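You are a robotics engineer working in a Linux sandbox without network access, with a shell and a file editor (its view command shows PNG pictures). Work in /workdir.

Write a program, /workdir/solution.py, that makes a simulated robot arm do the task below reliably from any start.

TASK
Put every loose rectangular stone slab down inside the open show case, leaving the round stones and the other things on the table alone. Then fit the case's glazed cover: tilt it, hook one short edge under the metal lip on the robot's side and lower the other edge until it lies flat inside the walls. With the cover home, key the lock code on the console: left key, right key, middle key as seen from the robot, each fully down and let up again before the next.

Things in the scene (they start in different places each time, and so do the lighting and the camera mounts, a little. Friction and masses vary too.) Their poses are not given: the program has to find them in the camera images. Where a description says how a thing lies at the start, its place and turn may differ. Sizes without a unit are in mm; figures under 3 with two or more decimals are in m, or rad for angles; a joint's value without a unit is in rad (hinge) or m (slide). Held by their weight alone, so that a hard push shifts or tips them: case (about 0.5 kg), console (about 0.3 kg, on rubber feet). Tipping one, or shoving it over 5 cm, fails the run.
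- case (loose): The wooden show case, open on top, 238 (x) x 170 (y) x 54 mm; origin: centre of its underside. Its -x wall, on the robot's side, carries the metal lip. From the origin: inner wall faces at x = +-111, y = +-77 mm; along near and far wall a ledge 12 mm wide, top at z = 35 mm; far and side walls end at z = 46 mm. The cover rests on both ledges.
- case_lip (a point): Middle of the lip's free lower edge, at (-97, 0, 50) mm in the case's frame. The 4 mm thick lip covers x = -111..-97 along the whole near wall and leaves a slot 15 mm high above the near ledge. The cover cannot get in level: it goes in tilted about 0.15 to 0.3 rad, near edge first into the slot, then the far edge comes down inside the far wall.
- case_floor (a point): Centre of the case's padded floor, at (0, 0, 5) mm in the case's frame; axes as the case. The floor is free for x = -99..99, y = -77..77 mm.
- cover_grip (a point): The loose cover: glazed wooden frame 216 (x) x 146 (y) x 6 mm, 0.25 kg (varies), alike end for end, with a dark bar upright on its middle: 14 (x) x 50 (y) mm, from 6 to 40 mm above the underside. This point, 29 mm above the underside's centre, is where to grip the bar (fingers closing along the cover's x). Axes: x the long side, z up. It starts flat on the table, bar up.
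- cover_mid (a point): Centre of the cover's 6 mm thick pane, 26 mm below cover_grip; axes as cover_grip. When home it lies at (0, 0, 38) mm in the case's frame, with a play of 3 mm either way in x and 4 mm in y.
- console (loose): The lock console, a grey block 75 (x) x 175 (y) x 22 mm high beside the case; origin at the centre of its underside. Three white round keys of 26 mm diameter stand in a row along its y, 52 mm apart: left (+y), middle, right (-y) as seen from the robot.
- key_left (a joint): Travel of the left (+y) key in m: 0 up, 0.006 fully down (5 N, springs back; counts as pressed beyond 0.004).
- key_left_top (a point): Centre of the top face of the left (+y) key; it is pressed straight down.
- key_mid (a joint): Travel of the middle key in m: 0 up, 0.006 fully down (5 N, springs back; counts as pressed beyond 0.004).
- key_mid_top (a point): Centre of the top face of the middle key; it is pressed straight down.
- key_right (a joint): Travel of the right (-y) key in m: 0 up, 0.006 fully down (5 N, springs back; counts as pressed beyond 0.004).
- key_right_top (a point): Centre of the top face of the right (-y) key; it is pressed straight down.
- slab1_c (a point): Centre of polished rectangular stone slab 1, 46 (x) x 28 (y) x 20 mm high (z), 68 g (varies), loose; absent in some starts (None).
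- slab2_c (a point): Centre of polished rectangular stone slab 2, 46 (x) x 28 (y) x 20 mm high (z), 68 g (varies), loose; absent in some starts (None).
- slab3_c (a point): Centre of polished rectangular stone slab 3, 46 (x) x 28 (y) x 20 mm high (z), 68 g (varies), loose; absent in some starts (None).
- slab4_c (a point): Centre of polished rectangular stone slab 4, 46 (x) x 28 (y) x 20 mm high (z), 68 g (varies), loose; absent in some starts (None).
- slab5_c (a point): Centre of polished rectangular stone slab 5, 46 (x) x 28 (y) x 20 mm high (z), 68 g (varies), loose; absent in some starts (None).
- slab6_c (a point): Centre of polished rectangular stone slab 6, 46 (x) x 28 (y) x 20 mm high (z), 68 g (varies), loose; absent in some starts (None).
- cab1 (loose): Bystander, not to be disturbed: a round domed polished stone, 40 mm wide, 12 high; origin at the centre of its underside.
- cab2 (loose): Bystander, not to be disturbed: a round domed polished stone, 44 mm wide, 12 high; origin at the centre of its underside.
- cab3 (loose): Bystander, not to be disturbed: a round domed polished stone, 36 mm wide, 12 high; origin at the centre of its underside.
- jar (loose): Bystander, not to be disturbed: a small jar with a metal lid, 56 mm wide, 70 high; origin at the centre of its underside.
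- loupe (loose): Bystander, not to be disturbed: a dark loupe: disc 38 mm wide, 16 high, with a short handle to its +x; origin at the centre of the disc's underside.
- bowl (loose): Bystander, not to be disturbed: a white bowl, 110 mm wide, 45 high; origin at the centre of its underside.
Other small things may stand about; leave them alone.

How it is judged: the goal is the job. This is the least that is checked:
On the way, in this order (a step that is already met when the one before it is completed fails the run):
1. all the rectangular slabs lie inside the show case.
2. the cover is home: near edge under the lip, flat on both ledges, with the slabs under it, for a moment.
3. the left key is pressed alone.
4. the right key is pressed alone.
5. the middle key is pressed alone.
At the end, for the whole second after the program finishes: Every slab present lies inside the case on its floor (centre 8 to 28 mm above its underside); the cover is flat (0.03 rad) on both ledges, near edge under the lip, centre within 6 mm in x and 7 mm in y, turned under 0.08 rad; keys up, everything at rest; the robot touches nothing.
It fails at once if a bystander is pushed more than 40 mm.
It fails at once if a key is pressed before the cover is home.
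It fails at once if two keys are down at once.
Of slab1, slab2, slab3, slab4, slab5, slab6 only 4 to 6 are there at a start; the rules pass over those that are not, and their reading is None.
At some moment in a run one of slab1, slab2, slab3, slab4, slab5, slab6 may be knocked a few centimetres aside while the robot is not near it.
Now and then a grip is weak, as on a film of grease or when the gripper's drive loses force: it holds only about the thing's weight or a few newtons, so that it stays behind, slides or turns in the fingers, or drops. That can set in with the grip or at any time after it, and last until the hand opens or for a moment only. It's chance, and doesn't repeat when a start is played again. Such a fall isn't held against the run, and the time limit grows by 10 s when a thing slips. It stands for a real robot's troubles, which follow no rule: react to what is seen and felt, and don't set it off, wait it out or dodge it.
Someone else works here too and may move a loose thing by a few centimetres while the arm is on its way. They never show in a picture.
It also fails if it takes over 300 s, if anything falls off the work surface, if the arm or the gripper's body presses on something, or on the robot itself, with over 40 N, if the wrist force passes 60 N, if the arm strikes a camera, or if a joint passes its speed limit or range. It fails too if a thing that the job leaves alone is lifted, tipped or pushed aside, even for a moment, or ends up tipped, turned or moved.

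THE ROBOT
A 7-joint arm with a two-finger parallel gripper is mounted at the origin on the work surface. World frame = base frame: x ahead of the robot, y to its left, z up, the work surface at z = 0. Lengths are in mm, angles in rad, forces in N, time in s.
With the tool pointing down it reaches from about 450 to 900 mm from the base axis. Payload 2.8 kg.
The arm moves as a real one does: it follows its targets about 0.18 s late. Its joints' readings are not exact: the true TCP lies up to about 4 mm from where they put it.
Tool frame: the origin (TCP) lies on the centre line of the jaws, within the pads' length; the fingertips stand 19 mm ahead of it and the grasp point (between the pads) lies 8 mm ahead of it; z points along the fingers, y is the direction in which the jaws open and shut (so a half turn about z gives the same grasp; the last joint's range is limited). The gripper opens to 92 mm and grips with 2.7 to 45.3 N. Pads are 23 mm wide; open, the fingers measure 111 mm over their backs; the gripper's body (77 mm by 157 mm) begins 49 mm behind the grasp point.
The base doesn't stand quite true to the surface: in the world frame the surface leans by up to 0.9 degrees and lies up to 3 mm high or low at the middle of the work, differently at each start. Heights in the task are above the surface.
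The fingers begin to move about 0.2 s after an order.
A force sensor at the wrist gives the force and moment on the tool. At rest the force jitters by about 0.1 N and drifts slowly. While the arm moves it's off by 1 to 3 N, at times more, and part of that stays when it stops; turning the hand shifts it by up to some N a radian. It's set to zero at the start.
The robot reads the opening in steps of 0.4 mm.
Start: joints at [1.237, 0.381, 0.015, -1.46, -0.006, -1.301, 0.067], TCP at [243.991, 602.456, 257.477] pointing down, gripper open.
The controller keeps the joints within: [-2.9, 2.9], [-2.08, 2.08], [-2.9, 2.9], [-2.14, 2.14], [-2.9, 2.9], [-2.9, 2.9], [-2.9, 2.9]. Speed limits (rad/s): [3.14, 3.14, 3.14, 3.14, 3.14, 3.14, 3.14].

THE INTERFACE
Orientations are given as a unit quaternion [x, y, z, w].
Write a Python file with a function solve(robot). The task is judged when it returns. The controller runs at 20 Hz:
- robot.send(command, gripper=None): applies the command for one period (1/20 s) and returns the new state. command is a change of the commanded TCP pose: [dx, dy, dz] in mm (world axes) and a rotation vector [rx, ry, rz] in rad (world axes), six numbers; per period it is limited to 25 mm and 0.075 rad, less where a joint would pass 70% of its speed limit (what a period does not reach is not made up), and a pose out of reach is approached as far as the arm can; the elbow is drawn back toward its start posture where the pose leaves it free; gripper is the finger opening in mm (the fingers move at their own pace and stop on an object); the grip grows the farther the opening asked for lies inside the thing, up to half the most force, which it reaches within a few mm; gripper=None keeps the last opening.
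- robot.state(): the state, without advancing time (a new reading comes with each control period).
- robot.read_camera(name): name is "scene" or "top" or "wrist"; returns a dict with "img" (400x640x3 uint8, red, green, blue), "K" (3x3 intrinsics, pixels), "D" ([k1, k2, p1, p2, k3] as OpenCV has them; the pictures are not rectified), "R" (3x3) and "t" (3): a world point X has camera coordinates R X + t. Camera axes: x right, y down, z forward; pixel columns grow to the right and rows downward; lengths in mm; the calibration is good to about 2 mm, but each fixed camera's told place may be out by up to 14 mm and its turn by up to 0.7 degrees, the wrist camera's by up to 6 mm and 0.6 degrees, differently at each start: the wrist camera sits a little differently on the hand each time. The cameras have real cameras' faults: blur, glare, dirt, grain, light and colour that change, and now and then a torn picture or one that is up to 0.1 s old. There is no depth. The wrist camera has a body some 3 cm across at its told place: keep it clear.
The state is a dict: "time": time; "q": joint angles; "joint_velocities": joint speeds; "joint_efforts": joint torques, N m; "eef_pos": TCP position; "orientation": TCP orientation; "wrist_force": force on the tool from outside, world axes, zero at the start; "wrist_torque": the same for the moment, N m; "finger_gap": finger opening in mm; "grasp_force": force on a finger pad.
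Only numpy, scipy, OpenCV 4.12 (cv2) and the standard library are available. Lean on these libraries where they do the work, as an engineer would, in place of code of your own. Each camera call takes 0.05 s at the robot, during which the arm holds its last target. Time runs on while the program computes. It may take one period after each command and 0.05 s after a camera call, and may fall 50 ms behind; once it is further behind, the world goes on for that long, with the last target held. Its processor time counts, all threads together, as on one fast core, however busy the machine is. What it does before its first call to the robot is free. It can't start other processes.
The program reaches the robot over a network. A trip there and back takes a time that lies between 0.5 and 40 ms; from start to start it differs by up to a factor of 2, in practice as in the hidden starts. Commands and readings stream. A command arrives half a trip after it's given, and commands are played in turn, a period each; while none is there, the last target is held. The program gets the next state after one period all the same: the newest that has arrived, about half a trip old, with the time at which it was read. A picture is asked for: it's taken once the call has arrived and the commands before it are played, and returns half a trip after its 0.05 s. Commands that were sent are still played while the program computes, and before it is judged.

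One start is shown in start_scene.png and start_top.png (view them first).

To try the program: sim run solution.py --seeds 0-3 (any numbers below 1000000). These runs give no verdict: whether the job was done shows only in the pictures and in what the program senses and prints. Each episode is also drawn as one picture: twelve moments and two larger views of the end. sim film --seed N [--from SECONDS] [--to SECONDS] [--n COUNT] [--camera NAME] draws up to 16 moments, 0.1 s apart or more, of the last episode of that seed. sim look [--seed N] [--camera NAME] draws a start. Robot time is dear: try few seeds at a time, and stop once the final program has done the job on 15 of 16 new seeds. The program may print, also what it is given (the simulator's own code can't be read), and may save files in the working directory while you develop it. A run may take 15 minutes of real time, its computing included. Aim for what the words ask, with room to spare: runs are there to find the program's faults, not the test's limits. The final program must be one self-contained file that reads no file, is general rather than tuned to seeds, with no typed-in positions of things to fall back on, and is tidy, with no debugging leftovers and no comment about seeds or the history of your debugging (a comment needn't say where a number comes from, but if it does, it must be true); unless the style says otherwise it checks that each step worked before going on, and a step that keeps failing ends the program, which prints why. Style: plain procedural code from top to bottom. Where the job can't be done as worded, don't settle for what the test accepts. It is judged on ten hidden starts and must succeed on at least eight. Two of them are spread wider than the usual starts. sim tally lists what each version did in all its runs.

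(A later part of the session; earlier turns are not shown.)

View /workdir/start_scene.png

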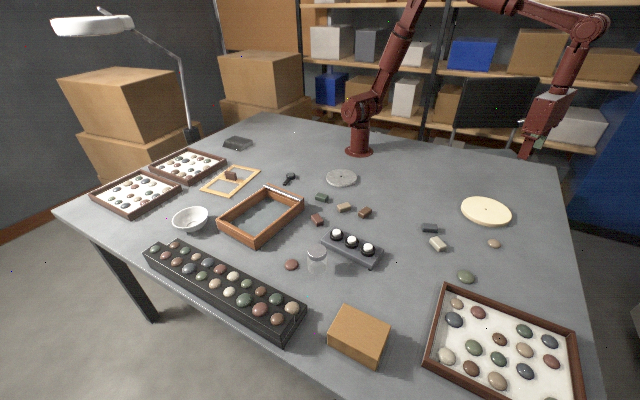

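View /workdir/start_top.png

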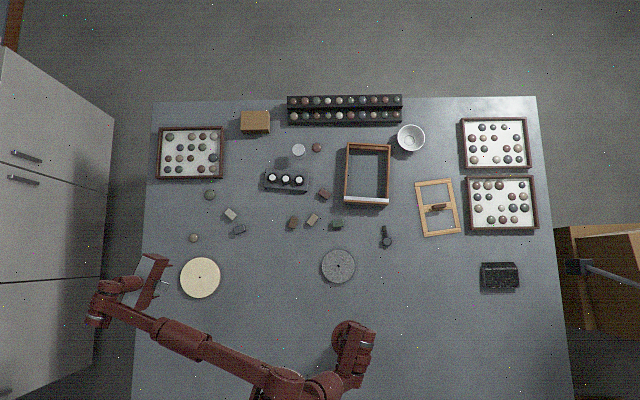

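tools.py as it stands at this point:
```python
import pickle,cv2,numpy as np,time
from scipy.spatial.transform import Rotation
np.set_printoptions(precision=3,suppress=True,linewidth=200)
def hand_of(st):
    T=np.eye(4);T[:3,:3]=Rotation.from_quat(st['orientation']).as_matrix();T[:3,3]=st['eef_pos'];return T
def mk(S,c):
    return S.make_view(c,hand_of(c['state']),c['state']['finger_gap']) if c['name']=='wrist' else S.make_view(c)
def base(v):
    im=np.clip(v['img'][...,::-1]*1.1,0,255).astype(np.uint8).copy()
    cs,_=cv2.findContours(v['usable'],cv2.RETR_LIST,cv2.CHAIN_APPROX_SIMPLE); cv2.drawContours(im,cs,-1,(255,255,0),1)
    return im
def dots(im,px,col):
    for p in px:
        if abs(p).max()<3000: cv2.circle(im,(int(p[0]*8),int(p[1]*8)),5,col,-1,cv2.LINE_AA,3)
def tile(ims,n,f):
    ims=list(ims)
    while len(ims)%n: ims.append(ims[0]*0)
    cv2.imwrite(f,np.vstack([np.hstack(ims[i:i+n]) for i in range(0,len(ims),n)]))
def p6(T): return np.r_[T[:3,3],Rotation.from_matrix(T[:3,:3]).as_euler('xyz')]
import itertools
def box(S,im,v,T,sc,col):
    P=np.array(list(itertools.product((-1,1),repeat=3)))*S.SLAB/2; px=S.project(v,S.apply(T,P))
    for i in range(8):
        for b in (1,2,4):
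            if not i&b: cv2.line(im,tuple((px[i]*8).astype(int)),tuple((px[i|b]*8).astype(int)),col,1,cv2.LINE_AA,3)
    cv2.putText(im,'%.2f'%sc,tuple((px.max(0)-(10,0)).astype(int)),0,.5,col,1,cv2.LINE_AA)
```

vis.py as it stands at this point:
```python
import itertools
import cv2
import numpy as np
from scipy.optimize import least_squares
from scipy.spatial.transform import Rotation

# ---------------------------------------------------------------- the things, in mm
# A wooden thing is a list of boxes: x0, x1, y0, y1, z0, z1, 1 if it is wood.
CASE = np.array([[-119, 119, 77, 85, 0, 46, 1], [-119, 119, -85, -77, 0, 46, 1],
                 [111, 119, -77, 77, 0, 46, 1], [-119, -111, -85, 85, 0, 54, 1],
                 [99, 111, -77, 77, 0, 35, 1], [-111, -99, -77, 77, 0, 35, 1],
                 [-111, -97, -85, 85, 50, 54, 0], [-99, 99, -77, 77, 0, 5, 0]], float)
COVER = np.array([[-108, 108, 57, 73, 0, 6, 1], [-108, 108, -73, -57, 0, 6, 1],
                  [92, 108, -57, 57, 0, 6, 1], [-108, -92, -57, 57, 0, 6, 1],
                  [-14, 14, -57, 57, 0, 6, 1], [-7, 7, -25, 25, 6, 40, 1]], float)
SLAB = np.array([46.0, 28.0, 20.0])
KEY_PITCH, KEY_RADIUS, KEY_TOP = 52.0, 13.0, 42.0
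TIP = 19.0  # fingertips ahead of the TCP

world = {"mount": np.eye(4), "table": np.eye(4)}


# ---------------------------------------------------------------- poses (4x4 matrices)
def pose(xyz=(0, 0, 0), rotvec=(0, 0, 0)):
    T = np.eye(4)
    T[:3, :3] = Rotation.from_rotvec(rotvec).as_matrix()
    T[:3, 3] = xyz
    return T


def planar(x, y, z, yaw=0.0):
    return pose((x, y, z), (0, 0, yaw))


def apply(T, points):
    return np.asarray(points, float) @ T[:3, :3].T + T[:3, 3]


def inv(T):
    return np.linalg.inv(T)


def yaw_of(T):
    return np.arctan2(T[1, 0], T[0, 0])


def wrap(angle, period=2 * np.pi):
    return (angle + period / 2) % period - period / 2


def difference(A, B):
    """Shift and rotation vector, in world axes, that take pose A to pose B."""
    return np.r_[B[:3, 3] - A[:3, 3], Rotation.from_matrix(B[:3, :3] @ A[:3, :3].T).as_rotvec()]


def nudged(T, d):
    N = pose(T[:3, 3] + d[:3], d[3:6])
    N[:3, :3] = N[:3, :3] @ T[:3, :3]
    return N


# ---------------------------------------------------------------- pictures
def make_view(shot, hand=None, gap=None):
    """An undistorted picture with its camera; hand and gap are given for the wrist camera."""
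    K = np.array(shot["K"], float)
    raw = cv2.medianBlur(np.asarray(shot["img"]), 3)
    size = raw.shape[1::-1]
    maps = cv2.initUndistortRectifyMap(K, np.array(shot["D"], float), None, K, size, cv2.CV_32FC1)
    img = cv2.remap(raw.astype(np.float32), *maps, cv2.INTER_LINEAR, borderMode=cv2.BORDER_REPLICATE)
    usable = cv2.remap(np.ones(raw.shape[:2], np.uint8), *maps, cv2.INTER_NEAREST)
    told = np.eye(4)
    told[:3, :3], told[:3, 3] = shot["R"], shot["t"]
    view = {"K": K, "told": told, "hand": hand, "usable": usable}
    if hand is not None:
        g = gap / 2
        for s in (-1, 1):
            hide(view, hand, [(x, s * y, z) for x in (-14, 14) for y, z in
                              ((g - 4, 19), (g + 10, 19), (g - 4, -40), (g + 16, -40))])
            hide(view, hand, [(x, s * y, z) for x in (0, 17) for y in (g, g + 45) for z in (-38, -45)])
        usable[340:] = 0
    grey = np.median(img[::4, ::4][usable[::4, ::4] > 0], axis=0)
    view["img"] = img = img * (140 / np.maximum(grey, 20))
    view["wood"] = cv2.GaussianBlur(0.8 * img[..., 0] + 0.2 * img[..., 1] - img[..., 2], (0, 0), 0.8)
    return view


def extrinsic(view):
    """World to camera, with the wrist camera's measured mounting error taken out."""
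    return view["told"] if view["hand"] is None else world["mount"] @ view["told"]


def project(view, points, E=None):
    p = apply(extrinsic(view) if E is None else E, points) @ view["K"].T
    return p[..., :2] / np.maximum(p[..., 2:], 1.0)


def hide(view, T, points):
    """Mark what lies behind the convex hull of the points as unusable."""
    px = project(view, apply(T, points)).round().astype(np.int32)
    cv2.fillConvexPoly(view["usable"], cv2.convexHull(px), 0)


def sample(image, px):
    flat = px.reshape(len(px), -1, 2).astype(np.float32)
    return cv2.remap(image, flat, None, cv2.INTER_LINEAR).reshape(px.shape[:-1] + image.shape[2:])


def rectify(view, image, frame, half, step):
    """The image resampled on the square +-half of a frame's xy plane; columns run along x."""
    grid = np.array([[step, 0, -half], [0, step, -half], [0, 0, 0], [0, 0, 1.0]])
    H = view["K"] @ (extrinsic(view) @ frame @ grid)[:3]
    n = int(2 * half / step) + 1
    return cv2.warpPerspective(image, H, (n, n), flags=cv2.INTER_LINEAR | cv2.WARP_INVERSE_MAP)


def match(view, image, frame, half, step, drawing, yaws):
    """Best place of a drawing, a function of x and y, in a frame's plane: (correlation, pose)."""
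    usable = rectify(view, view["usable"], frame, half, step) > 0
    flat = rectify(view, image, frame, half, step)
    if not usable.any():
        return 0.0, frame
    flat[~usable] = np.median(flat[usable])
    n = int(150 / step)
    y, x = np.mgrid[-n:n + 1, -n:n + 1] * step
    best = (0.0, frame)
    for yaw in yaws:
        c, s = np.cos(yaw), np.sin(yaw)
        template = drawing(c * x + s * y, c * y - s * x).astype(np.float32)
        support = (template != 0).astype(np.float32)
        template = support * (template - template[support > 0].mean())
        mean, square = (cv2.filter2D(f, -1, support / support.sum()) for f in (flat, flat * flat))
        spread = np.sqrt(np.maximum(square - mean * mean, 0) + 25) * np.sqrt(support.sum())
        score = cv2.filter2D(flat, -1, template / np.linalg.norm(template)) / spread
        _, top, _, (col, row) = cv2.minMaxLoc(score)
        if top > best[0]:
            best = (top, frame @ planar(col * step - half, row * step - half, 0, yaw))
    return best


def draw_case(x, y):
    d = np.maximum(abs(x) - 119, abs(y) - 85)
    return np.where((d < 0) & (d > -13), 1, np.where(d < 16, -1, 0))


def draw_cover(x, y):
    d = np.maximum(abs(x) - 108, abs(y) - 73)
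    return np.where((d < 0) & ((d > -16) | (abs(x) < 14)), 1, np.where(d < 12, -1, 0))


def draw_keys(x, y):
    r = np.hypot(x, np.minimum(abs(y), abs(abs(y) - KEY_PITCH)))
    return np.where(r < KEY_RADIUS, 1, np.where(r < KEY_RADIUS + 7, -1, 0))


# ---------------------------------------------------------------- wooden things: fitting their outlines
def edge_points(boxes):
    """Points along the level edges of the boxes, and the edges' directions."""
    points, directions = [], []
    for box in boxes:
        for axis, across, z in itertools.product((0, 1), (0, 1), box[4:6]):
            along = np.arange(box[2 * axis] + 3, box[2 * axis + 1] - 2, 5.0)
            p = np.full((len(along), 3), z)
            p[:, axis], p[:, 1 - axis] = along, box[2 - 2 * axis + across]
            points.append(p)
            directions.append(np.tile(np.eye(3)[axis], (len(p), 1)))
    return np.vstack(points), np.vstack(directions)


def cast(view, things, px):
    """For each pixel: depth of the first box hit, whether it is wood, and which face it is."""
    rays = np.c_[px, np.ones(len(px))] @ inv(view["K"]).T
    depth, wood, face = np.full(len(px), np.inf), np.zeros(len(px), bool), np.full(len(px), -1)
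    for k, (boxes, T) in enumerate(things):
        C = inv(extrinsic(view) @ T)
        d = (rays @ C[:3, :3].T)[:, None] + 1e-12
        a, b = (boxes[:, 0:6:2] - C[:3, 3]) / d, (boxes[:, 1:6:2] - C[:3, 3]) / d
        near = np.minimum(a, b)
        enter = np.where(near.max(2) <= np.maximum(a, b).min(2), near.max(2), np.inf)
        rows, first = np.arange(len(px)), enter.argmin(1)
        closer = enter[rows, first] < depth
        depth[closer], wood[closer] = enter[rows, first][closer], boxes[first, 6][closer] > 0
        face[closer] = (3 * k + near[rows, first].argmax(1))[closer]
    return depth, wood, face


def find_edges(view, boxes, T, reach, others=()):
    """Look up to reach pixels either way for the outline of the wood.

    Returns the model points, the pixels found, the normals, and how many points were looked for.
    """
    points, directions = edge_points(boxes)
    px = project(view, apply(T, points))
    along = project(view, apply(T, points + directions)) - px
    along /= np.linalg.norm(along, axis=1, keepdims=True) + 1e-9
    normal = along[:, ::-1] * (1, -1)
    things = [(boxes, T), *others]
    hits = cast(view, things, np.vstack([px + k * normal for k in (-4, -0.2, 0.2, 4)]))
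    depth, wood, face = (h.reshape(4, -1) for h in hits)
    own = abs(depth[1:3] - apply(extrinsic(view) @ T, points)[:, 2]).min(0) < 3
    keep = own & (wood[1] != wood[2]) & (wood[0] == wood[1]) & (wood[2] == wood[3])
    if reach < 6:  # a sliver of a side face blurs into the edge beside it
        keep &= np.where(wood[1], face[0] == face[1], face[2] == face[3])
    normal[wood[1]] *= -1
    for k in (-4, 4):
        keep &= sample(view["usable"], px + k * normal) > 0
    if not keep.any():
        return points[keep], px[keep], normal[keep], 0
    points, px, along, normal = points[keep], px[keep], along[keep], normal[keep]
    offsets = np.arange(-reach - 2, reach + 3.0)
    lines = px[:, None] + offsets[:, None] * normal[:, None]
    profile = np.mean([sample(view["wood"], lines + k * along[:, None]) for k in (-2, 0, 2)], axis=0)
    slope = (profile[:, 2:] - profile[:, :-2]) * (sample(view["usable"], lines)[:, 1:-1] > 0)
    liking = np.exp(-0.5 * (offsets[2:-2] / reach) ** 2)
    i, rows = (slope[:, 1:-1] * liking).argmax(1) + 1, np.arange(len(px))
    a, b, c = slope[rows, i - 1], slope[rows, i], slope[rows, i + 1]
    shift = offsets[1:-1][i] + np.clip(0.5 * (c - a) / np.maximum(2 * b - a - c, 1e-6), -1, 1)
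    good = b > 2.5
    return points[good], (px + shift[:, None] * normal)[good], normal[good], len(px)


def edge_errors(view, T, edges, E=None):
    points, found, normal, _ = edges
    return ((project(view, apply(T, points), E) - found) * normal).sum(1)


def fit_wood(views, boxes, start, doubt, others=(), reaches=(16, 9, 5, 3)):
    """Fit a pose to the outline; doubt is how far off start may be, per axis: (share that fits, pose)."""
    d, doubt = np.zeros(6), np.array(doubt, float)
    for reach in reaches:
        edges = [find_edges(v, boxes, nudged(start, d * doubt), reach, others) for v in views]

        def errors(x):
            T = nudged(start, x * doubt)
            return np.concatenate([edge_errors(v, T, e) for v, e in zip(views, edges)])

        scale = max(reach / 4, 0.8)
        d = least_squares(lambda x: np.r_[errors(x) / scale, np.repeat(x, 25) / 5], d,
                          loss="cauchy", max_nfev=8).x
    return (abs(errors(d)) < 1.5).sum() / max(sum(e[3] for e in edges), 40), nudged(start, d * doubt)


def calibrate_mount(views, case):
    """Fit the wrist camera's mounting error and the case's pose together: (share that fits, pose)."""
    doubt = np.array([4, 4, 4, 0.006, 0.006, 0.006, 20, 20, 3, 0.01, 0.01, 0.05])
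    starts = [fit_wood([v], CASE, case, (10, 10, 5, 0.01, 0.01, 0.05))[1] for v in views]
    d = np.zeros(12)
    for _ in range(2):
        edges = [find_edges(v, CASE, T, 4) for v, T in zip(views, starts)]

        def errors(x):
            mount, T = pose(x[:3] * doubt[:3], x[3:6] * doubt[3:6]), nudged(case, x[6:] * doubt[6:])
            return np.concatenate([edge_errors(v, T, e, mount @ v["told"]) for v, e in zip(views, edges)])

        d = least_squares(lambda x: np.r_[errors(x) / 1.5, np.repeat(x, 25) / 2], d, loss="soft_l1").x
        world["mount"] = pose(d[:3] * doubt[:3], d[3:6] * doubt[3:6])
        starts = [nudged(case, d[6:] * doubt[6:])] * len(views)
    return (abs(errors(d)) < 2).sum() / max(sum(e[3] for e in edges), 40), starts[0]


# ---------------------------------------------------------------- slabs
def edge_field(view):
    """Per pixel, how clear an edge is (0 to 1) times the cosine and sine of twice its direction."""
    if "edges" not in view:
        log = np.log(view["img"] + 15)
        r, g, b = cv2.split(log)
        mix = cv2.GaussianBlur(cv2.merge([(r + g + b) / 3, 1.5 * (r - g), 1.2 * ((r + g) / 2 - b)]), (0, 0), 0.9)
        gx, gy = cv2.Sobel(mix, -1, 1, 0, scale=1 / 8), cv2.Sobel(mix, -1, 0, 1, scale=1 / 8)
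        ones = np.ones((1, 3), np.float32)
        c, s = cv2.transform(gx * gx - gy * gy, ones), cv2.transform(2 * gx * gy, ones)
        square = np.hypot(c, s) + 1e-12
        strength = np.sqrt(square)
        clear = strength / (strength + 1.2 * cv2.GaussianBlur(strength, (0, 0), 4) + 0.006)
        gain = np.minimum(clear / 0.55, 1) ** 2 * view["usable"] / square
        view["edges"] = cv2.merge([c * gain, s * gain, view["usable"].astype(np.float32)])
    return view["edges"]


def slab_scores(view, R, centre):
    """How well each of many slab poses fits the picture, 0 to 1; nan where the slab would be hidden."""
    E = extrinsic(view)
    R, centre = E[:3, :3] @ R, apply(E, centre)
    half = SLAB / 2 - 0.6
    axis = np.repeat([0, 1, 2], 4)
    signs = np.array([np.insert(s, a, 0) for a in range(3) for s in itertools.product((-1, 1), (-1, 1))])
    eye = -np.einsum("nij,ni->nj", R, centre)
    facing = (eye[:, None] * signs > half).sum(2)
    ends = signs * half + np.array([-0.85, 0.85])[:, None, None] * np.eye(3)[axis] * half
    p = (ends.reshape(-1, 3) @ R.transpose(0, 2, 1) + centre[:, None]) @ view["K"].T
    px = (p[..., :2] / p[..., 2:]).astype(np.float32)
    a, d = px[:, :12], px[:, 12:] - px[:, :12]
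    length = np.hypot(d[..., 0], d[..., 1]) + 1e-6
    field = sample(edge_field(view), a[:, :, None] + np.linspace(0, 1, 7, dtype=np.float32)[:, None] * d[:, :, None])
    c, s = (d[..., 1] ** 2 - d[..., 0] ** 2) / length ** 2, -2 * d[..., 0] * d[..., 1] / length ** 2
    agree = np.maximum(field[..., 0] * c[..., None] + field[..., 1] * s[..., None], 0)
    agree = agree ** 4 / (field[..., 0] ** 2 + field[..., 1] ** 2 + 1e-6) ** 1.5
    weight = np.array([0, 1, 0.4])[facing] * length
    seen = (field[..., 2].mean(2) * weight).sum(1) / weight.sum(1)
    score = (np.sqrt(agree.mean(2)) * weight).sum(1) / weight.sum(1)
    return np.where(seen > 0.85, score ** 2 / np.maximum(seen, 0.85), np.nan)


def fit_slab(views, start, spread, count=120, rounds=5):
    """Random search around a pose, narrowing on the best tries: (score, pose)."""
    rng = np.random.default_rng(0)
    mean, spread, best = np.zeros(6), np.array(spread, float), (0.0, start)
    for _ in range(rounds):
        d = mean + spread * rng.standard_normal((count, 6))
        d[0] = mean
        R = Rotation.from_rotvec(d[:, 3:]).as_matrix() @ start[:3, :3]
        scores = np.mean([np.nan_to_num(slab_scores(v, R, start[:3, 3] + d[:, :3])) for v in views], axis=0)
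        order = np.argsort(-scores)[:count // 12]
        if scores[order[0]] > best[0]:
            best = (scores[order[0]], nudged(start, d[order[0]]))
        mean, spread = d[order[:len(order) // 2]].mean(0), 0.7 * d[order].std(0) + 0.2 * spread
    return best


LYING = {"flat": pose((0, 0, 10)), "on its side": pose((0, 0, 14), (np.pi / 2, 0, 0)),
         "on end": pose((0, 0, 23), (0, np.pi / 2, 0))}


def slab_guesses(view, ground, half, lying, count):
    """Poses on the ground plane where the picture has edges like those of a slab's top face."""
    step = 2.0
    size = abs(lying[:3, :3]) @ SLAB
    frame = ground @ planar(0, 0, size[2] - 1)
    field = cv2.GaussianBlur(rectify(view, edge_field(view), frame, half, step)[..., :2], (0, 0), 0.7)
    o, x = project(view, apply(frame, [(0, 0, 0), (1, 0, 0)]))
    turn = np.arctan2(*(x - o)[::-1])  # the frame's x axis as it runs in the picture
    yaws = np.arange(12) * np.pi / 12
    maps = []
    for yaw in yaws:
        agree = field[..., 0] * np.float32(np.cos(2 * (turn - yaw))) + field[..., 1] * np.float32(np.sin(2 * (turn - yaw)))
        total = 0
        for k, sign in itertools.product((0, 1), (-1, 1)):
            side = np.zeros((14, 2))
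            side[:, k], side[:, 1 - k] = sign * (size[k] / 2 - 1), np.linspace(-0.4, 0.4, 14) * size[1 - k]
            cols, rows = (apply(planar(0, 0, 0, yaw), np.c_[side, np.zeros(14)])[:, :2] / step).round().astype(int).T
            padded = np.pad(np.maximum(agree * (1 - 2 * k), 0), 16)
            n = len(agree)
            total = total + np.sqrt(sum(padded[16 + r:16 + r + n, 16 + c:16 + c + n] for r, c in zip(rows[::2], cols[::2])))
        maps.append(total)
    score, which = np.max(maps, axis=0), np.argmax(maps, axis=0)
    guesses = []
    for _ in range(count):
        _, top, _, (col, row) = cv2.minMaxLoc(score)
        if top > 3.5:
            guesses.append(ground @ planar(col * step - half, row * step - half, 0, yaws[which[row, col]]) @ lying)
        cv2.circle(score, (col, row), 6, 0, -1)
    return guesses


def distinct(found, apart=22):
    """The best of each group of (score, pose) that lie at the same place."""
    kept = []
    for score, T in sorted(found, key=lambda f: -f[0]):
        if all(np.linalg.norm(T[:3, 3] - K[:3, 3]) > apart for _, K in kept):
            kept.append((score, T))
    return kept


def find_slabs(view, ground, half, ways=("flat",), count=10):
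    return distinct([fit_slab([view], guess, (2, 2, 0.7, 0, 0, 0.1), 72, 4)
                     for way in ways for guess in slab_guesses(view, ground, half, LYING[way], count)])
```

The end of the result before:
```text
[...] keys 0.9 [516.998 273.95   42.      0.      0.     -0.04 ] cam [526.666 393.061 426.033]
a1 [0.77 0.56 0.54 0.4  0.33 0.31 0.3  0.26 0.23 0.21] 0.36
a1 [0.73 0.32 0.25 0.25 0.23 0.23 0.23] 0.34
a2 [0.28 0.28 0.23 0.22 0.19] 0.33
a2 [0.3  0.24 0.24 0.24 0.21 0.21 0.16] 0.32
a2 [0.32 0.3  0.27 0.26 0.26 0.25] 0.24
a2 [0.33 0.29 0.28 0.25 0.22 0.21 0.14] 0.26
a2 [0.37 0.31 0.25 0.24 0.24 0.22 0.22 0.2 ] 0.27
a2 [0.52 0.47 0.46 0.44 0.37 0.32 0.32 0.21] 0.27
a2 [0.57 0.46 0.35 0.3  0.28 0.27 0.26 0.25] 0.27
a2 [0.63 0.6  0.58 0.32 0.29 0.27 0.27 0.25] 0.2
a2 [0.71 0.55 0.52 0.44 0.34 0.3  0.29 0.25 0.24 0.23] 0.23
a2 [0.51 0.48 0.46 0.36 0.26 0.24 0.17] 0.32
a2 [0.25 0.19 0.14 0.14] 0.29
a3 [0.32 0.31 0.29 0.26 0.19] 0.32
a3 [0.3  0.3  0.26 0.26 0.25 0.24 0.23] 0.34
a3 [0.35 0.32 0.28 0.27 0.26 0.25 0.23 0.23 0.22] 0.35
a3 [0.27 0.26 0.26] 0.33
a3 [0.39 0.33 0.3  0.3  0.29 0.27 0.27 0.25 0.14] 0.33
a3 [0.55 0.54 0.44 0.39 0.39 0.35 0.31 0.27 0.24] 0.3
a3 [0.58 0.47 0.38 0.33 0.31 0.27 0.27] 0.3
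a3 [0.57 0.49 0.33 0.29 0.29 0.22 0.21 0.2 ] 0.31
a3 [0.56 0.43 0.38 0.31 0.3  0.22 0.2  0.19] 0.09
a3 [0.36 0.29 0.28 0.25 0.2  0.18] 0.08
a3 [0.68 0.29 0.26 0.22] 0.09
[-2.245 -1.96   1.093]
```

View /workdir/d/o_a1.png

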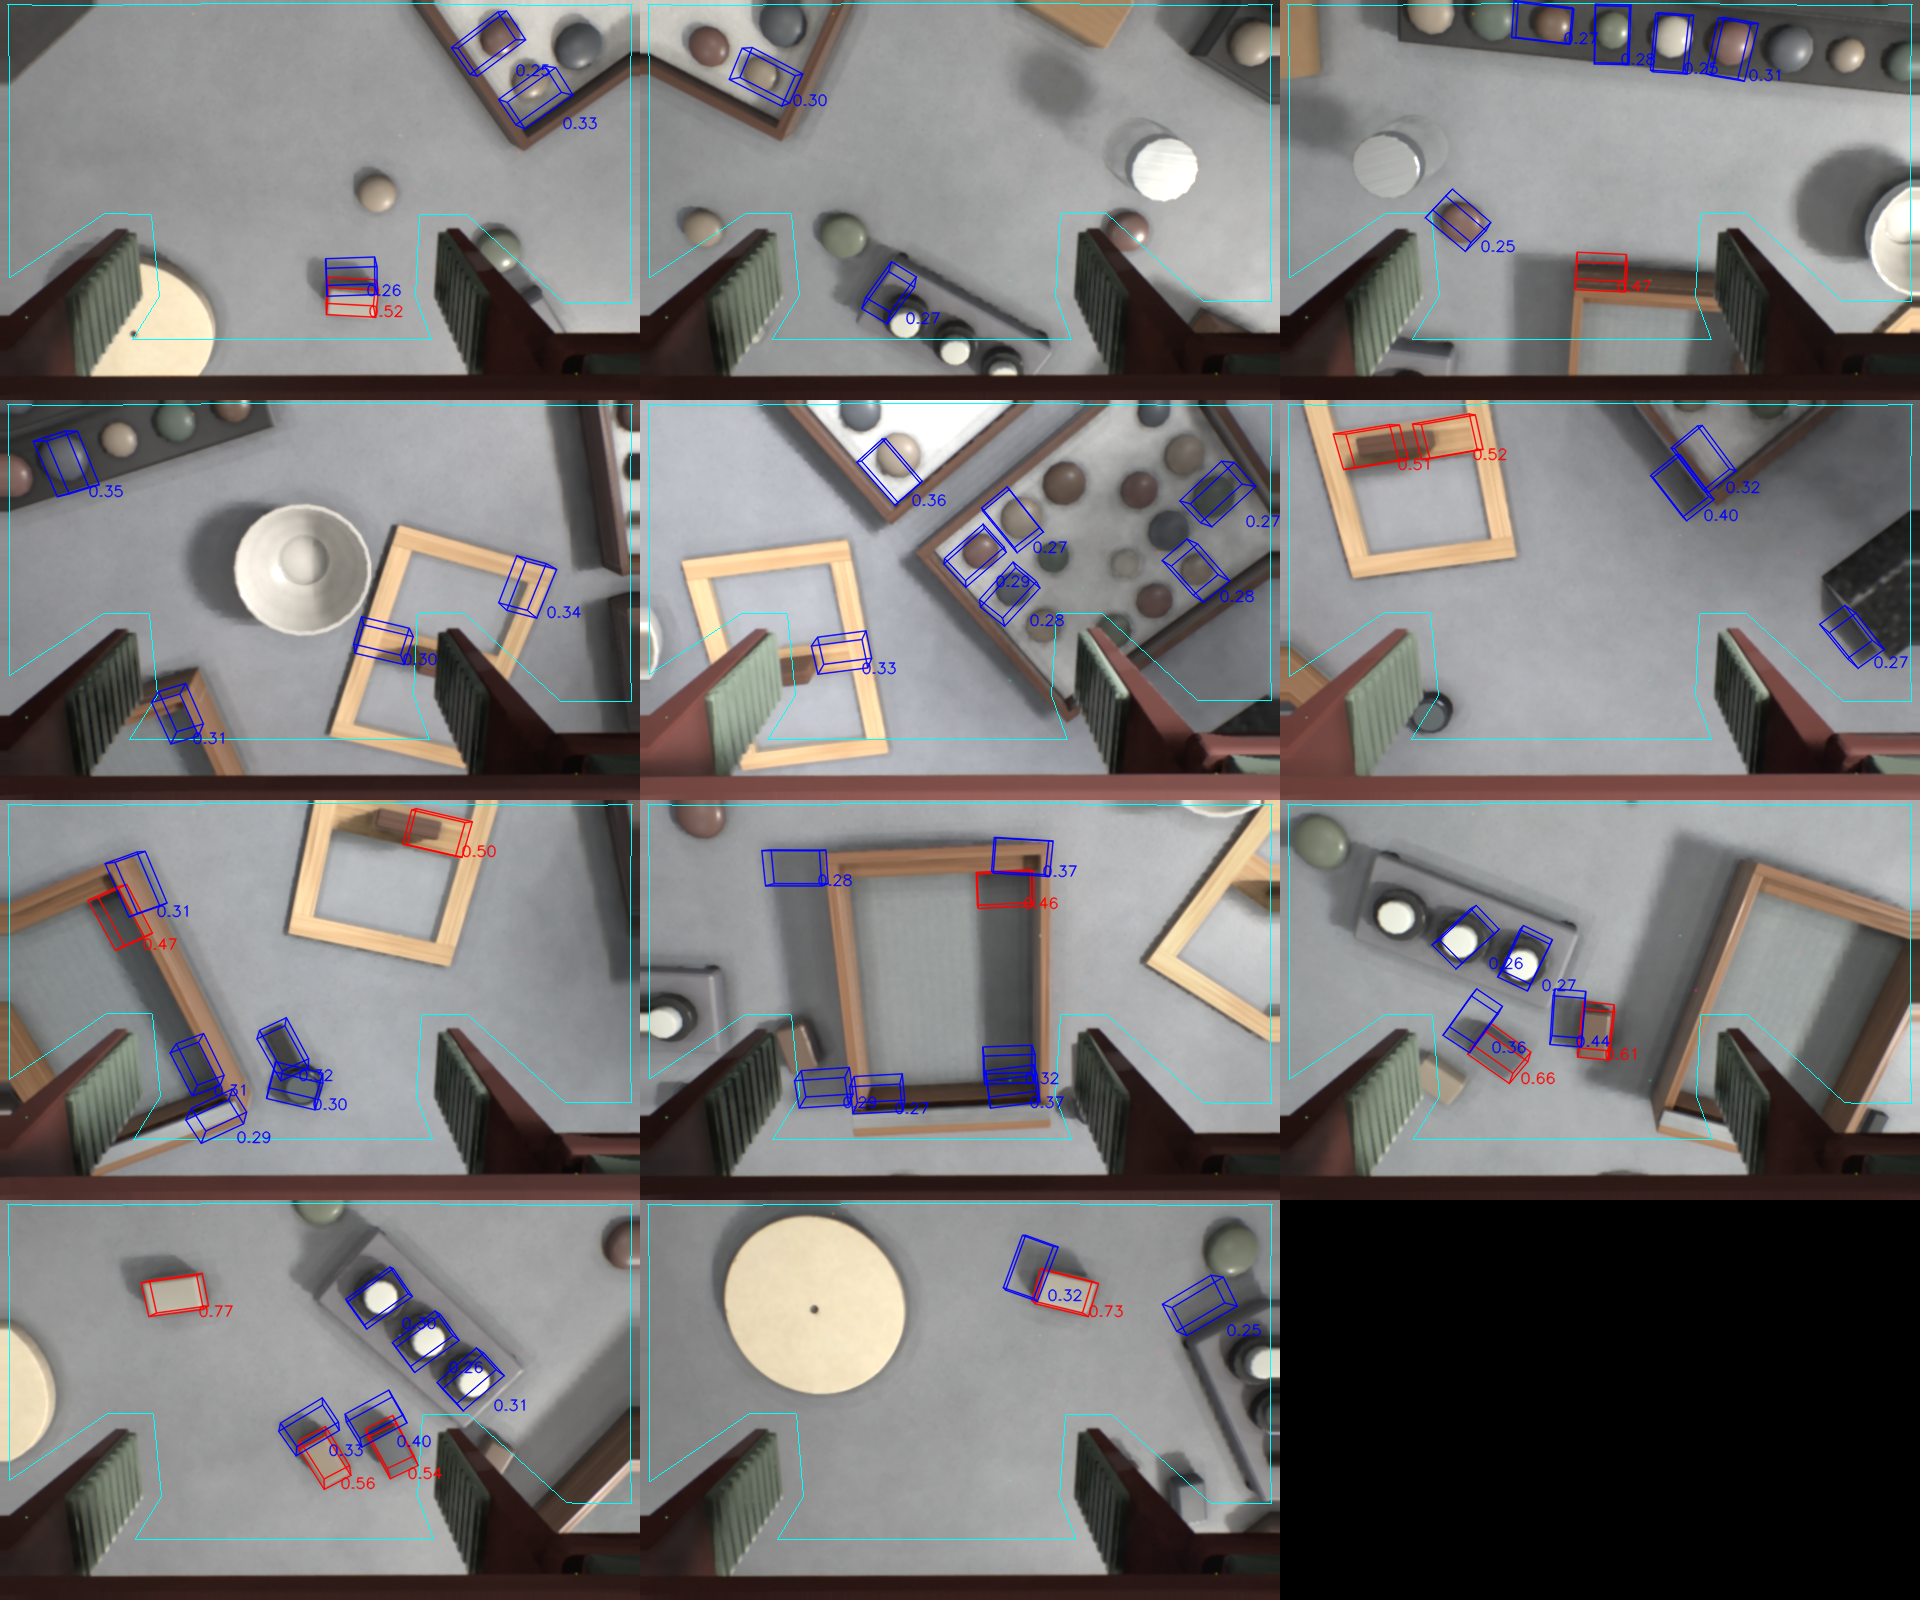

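```bash
cd /workdir; python3 - <<'E'
s=open('vis.py').read()
s=s.replace("""COVER = np.array([[-108, 108, 57, 73, 0, 6, 1], [-108, 108, -73, -57, 0, 6, 1],
                  [92, 108, -57, 57, 0, 6, 1], [-108, -92, -57, 57, 0, 6, 1],
                  [-14, 14, -57, 57, 0, 6, 1],""","""COVER = np.array([[-108, 108, 55, 73, 0, 6, 1], [-108, 108, -73, -55, 0, 6, 1],
                  [90, 108, -55, 55, 0, 6, 1], [-108, -90, -55, 55, 0, 6, 1],
                  [-15, 15, -55, 55, 0, 6, 1],""").replace("((d > -16) | (abs(x) < 14))","((d > -18) | (abs(x) < 15))")
open('vis.py','w').write(s)
E
cat > t3.py <<'E'
import vis as S
from vis import *
from tools import *
D=[]
for f in ['s0','s9','a0','a1','a2','a3']:
    rec,_=pickle.load(open(f'd/{f}.pkl','rb'))
    W=[c for c in rec if c['name']=='wrist']
    if f[0]=='s': W=W[2:35:3]
    for c in W:
        v=mk(S,c)
        F=find_slabs(v,planar(*apply(v['hand'],(-20,0,0))[:2],0),270)
        for s,T in F:
            if s>.33:
                s,T=fit_slab([v],T,(1,1,2,0,0,.04),150,4)
                D.append((s,c,T))
D.sort(key=lambda d:-d[0]); pickle.dump(D,open('d/cand.pkl','wb'))
ims=[]
for i,(s,c,T) in enumerate(D):
    v=mk(S,c); im=np.clip(v['img'][...,::-1]*1.1,0,255).astype(np.uint8).copy(); 
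    p=project(v,T[:3,3]); a=cv2.resize(cv2.getRectSubPix(im,(110,110),tuple(p)),(140,140))
    cv2.putText(a,'%d %.2f'%(i,s),(2,12),0,.45,(0,0,255),1,cv2.LINE_AA); ims.append(a)
tile(ims,14,'d/m.png')
E
OMP_NUM_THREADS=1 python3 t3.py
```

View /workdir/d/m.png

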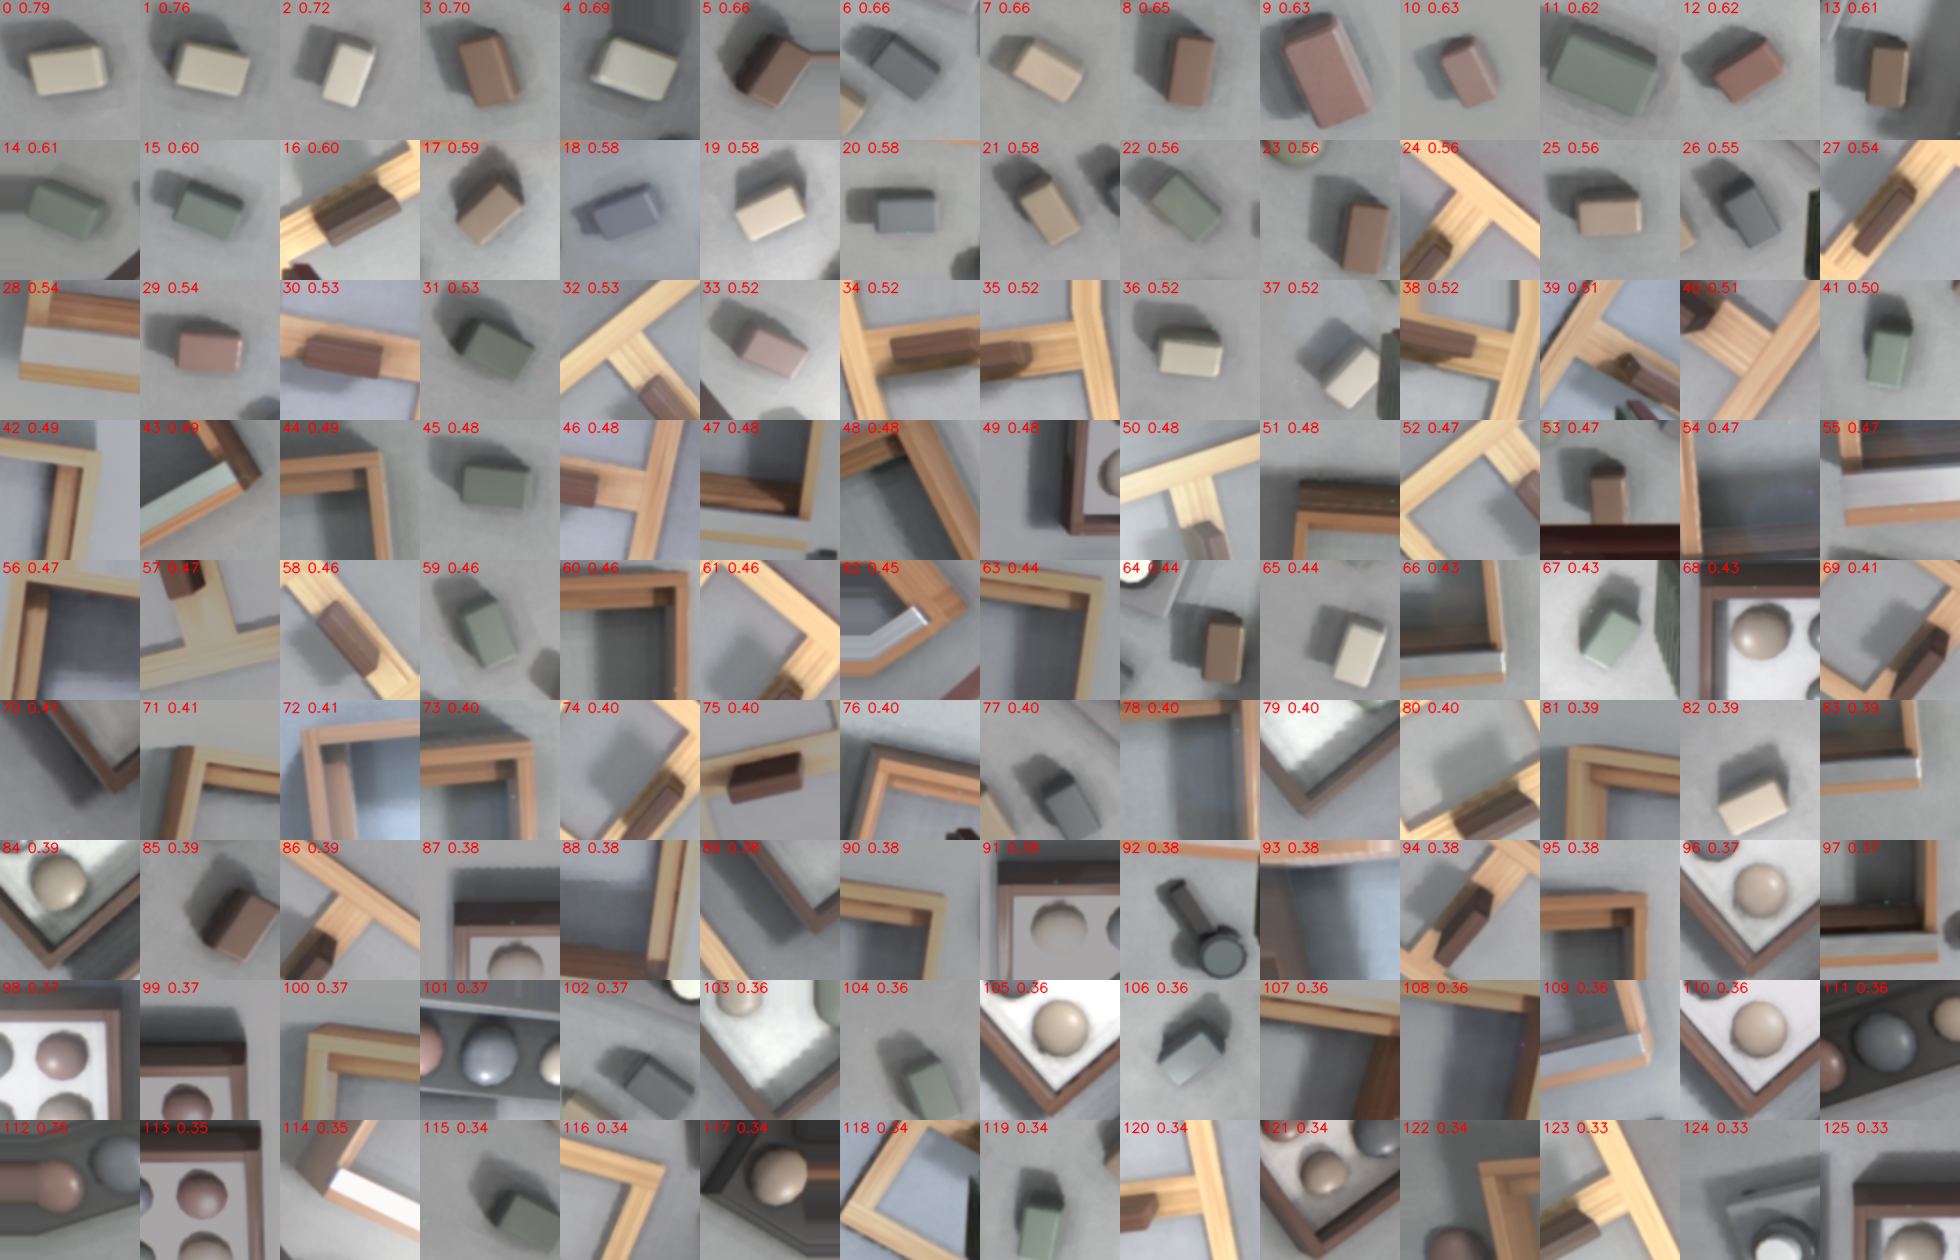

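```bash
cd /workdir; cat > t4.py <<'E'
import vis as S
from vis import *
from tools import *
D=pickle.load(open('d/cand.pkl','rb'))
true=set(list(range(16))+list(range(17,24))+[25,26,29,31,33,36,37,41,45,53,59,67,77,106])
V=[mk(S,c) for _,c,_ in D]
P={}
def edge_field(view):
    if "edges" not in view:
        log = np.log(view["img"] + 15)
        r, g, b = cv2.split(log)
        mix = cv2.GaussianBlur(cv2.merge([(r + g + b) / 3, P['ch']*1.5 * (r - g), P['ch']*1.2 * ((r + g) / 2 - b)]), (0, 0), P['sig'])
        gx, gy = cv2.Sobel(mix, -1, 1, 0, scale=1 / 8), cv2.Sobel(mix, -1, 0, 1, scale=1 / 8)
        ones = np.ones((1, 3), np.float32)
        c, s = cv2.transform(gx * gx - gy * gy, ones), cv2.transform(2 * gx * gy, ones)
        square = np.hypot(c, s) + 1e-12
        strength = np.sqrt(square)
        clear = strength / (strength + P['loc'] * cv2.GaussianBlur(strength, (0, 0), 4) + P['g0'])
        gain = np.minimum(clear / P['sat'], 1) ** 2 * view["usable"] / square
        view["edges"] = cv2.merge([c * gain, s * gain, view["usable"].astype(np.float32)])
        view['mix']=mix
    return view["edges"]
def slab_scores(view, R, centre):
    E = extrinsic(view)
    R, centre = E[:3, :3] @ R, apply(E, centre)
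    half = SLAB / 2 - P['shrink']
    axis = np.repeat([0, 1, 2], 4)
    signs = np.array([np.insert(s, a, 0) for a in range(3) for s in itertools.product((-1, 1), (-1, 1))])
    eye = -np.einsum("nij,ni->nj", R, centre)
    facing = (eye[:, None] * signs > half).sum(2)
    ends = signs * half + np.array([-0.8, 0.8])[:, None, None] * np.eye(3)[axis] * half
    up=np.abs(eye[0]).argmax()
    face=np.array([np.insert(s,up,np.sign(eye[0,up])) for s in itertools.product(np.linspace(-.6,.6,4),repeat=2)])*half
    p = (np.vstack([*ends,face]) @ R.transpose(0, 2, 1) + centre[:, None]) @ view["K"].T
    px = (p[..., :2] / p[..., 2:]).astype(np.float32)
    a, d = px[:, :12], px[:, 12:24] - px[:, :12]
    length = np.hypot(d[..., 0], d[..., 1]) + 1e-6
    field = sample(edge_field(view), a[:, :, None] + np.linspace(0, 1, 7, dtype=np.float32)[:, None] * d[:, :, None])
    c, s = (d[..., 1] ** 2 - d[..., 0] ** 2) / length ** 2, -2 * d[..., 0] * d[..., 1] / length ** 2
    agree = np.maximum(field[..., 0] * c[..., None] + field[..., 1] * s[..., None], 0)
    agree = agree ** P['pw'] / (field[..., 0] ** 2 + field[..., 1] ** 2 + 1e-6) ** ((P['pw']-1)/2)
    top=signs[:,up]==np.sign(eye[0,up])
    weight = np.array([0, 1, P['cr']])[facing] * length*np.where(top,1,P['low'])
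    score = np.exp((np.log(agree.mean(2)+P['eps']) * weight).sum(1) / weight.sum(1))-P['eps']
    m=sample(view['mix'],px[:,24:]); sd=np.linalg.norm(m.std(1),axis=1)
    return score/(1+(sd/P['sd'])**2)
S.slab_scores=slab_scores
P0=dict(ch=1,sig=.9,loc=1.2,g0=.006,sat=.55,shrink=.8,pw=4,cr=.6,low=.5,eps=.05,sd=.1)
def run(ch):
    P.update(P0);P.update(ch)
    r=[]
    for v,(s,c,T) in zip(V,D):
        v.pop('edges',None); r.append(fit_slab([v],T,(.8,.8,1,0,0,.03),60,3)[0])
    r=np.array(r);t=np.array([i in true for i in range(len(r))])
    a,b=np.sort(r[t]),np.sort(r[~t])[::-1]
    print(ch,'auc %.4f'%(a[:,None]>b).mean(),a[:5],np.median(a).round(2),b[:6],np.where(t)[0][np.argsort(r[t])[:3]],np.where(~t)[0][np.argsort(-r[~t])[:4]])
import sys
if __name__=='__main__':
  for ch in [{},dict(loc=.5,sat=.62),dict(loc=0,g0=.015,sat=.6),dict(ch=1.7),dict(ch=.6),dict(sig=.6),dict(shrink=.3),dict(shrink=1.3),dict(pw=8),dict(cr=1),dict(low=.2),dict(low=1),dict(eps=.01),dict(sd=.05),dict(g0=.003),dict(g0=.012,sat=.5),dict(sat=.45)]: run(ch)
E
OMP_NUM_THREADS=1 python3 t4.py
```

```text
{} auc 0.9514 [0.046 0.194 0.257 0.297 0.401] 0.63 [0.476 0.458 0.42  0.407 0.384 0.38 ] [ 77  23 106] [24 32 50 40]
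{'loc': 0.5, 'sat': 0.62} auc 0.9541 [0.056 0.207 0.34  0.389 0.522] 0.71 [0.546 0.531 0.514 0.489 0.485 0.48 ] [ 77  23 106] [32 24 50 40]
{'loc': 0, 'g0': 0.015, 'sat': 0.6} auc 0.9538 [0.054 0.208 0.373 0.409 0.595] 0.74 [0.61  0.551 0.54  0.54  0.496 0.468] [ 77  23 106] [32 40 24 50]
{'ch': 1.7} auc 0.9566 [0.045 0.189 0.24  0.284 0.416] 0.65 [0.466 0.436 0.384 0.38  0.378 0.371] [77 23 37] [24 32 40 50]
{'ch': 0.6} auc 0.9475 [0.046 0.196 0.239 0.327 0.351] 0.58 [0.472 0.461 0.43  0.398 0.392 0.383] [ 77  23 106] [24 32 50 40]
{'sig': 0.6} auc 0.9526 [0.044 0.2   0.265 0.292 0.399] 0.63 [0.463 0.439 0.402 0.39  0.382 0.372] [ 77  23 106] [24 32 40 50]
{'shrink': 0.3} auc 0.9484 [0.043 0.189 0.23  0.265 0.329] 0.58 [0.491 0.463 0.438 0.396 0.395 0.377] [ 77  23 106] [24 32 50 74]
{'shrink': 1.3} auc 0.9554 [0.046 0.185 0.292 0.31  0.405] 0.65 [0.423 0.418 0.4   0.396 0.389 0.388] [ 77  23 106] [24 32 61 65]
{'pw': 8} auc 0.9490 [0.038 0.171 0.217 0.266 0.359] 0.58 [0.458 0.442 0.405 0.378 0.351 0.349] [ 77  23 106] [24 32 50 40]
{'cr': 1} auc 0.9487 [0.041 0.211 0.267 0.281 0.369] 0.64 [0.482 0.453 0.421 0.401 0.392 0.39 ] [ 77  23 106] [24 32 50 61]
{'low': 0.2} auc 0.9523 [0.048 0.178 0.295 0.322 0.422] 0.68 [0.482 0.471 0.461 0.454 0.398 0.394] [ 77  23 106] [32 24 65 50]
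{'low': 1} auc 0.9478 [0.044 0.214 0.231 0.278 0.349] 0.57 [0.481 0.457 0.417 0.395 0.385 0.384] [ 77  23 106] [24 32 40 50]
{'eps': 0.01} auc 0.9560 [0.045 0.184 0.248 0.279 0.387] 0.62 [0.466 0.448 0.403 0.4   0.366 0.348] [ 77  23 106] [24 32 50 40]
{'sd': 0.05} auc 0.9490 [0.013 0.069 0.139 0.151 0.3  ] 0.58 [0.372 0.357 0.334 0.319 0.311 0.304] [ 77  23 106] [32 24 74 50]
{'g0': 0.003} auc 0.9520 [0.05  0.199 0.273 0.318 0.417] 0.65 [0.484 0.469 0.44  0.423 0.419 0.415] [ 77  23 106] [24 32 50 78]
{'g0': 0.012, 'sat': 0.5} auc 0.9514 [0.044 0.199 0.26  0.306 0.407] 0.64 [0.495 0.475 0.444 0.422 0.391 0.385] [ 77  23 106] [24 32 50 40]
{'sat': 0.45} auc 0.9526 [0.056 0.206 0.323 0.381 0.489] 0.69 [0.527 0.525 0.508 0.495 0.481 0.474] [ 77  23 106] [32 24 78 50]
```

```bash
cd /workdir; cat > t5.py <<'E'
from t4 import *
true.difference_update({77,23})
B=dict(loc=.5,sat=.62,ch=1.6,shrink=1.2,eps=.01,pw=6,g0=.008)
for ch in [{},dict(loc=.2,g0=.014),dict(loc=0,g0=.02),dict(shrink=1.6),dict(ch=2.2),dict(low=.3),dict(sd=.15),dict(sig=.7),dict(cr=.4)]: print(ch,end=' ');run({**B,**ch})
E
OMP_NUM_THREADS=1 python3 t5.py | sed 's/{.loc.: [0-9.]*, .sat[^}]*}//'
```

```text
{}  auc 0.9912 [0.285 0.333 0.491 0.531 0.548] 0.72 [0.5   0.466 0.429 0.389 0.384 0.379] [ 37 106  67] [24 32 40 86]
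{'loc': 0.2, 'g0': 0.014}  auc 0.9925 [0.289 0.347 0.526 0.566 0.586] 0.75 [0.512 0.5   0.437 0.415 0.408 0.387] [ 37 106  67] [24 32 40 50]
{'loc': 0, 'g0': 0.02}  auc 0.9928 [0.281 0.341 0.535 0.584 0.585] 0.75 [0.513 0.507 0.477 0.424 0.413 0.398] [ 37 106  67] [24 32 40 50]
{'shrink': 1.6}  auc 0.9934 [0.284 0.366 0.505 0.567 0.58 ] 0.73 [0.468 0.43  0.395 0.381 0.378 0.371] [ 37 106  67] [24 32 40 65]
{'ch': 2.2}  auc 0.9915 [0.231 0.372 0.503 0.516 0.561] 0.73 [0.483 0.442 0.392 0.388 0.37  0.364] [ 37 106  67] [24 32 40 69]
{'low': 0.3}  auc 0.9934 [0.302 0.366 0.553 0.554 0.556] 0.75 [0.503 0.474 0.437 0.43  0.414 0.396] [ 37 106  53] [24 32 40 65]
{'sd': 0.15}  auc 0.9940 [0.376 0.401 0.512 0.551 0.567] 0.74 [0.538 0.496 0.481 0.435 0.434 0.425] [ 37 106  67] [24 32 40 86]
{'sig': 0.7}  auc 0.9915 [0.279 0.337 0.495 0.531 0.537] 0.72 [0.496 0.459 0.426 0.382 0.377 0.367] [ 37 106  67] [24 32 40 86]
{'cr': 0.4}  auc 0.9912 [0.303 0.334 0.493 0.537 0.546] 0.72 [0.497 0.478 0.429 0.414 0.39  0.383] [ 37 106  67] [24 32 40 69]
```

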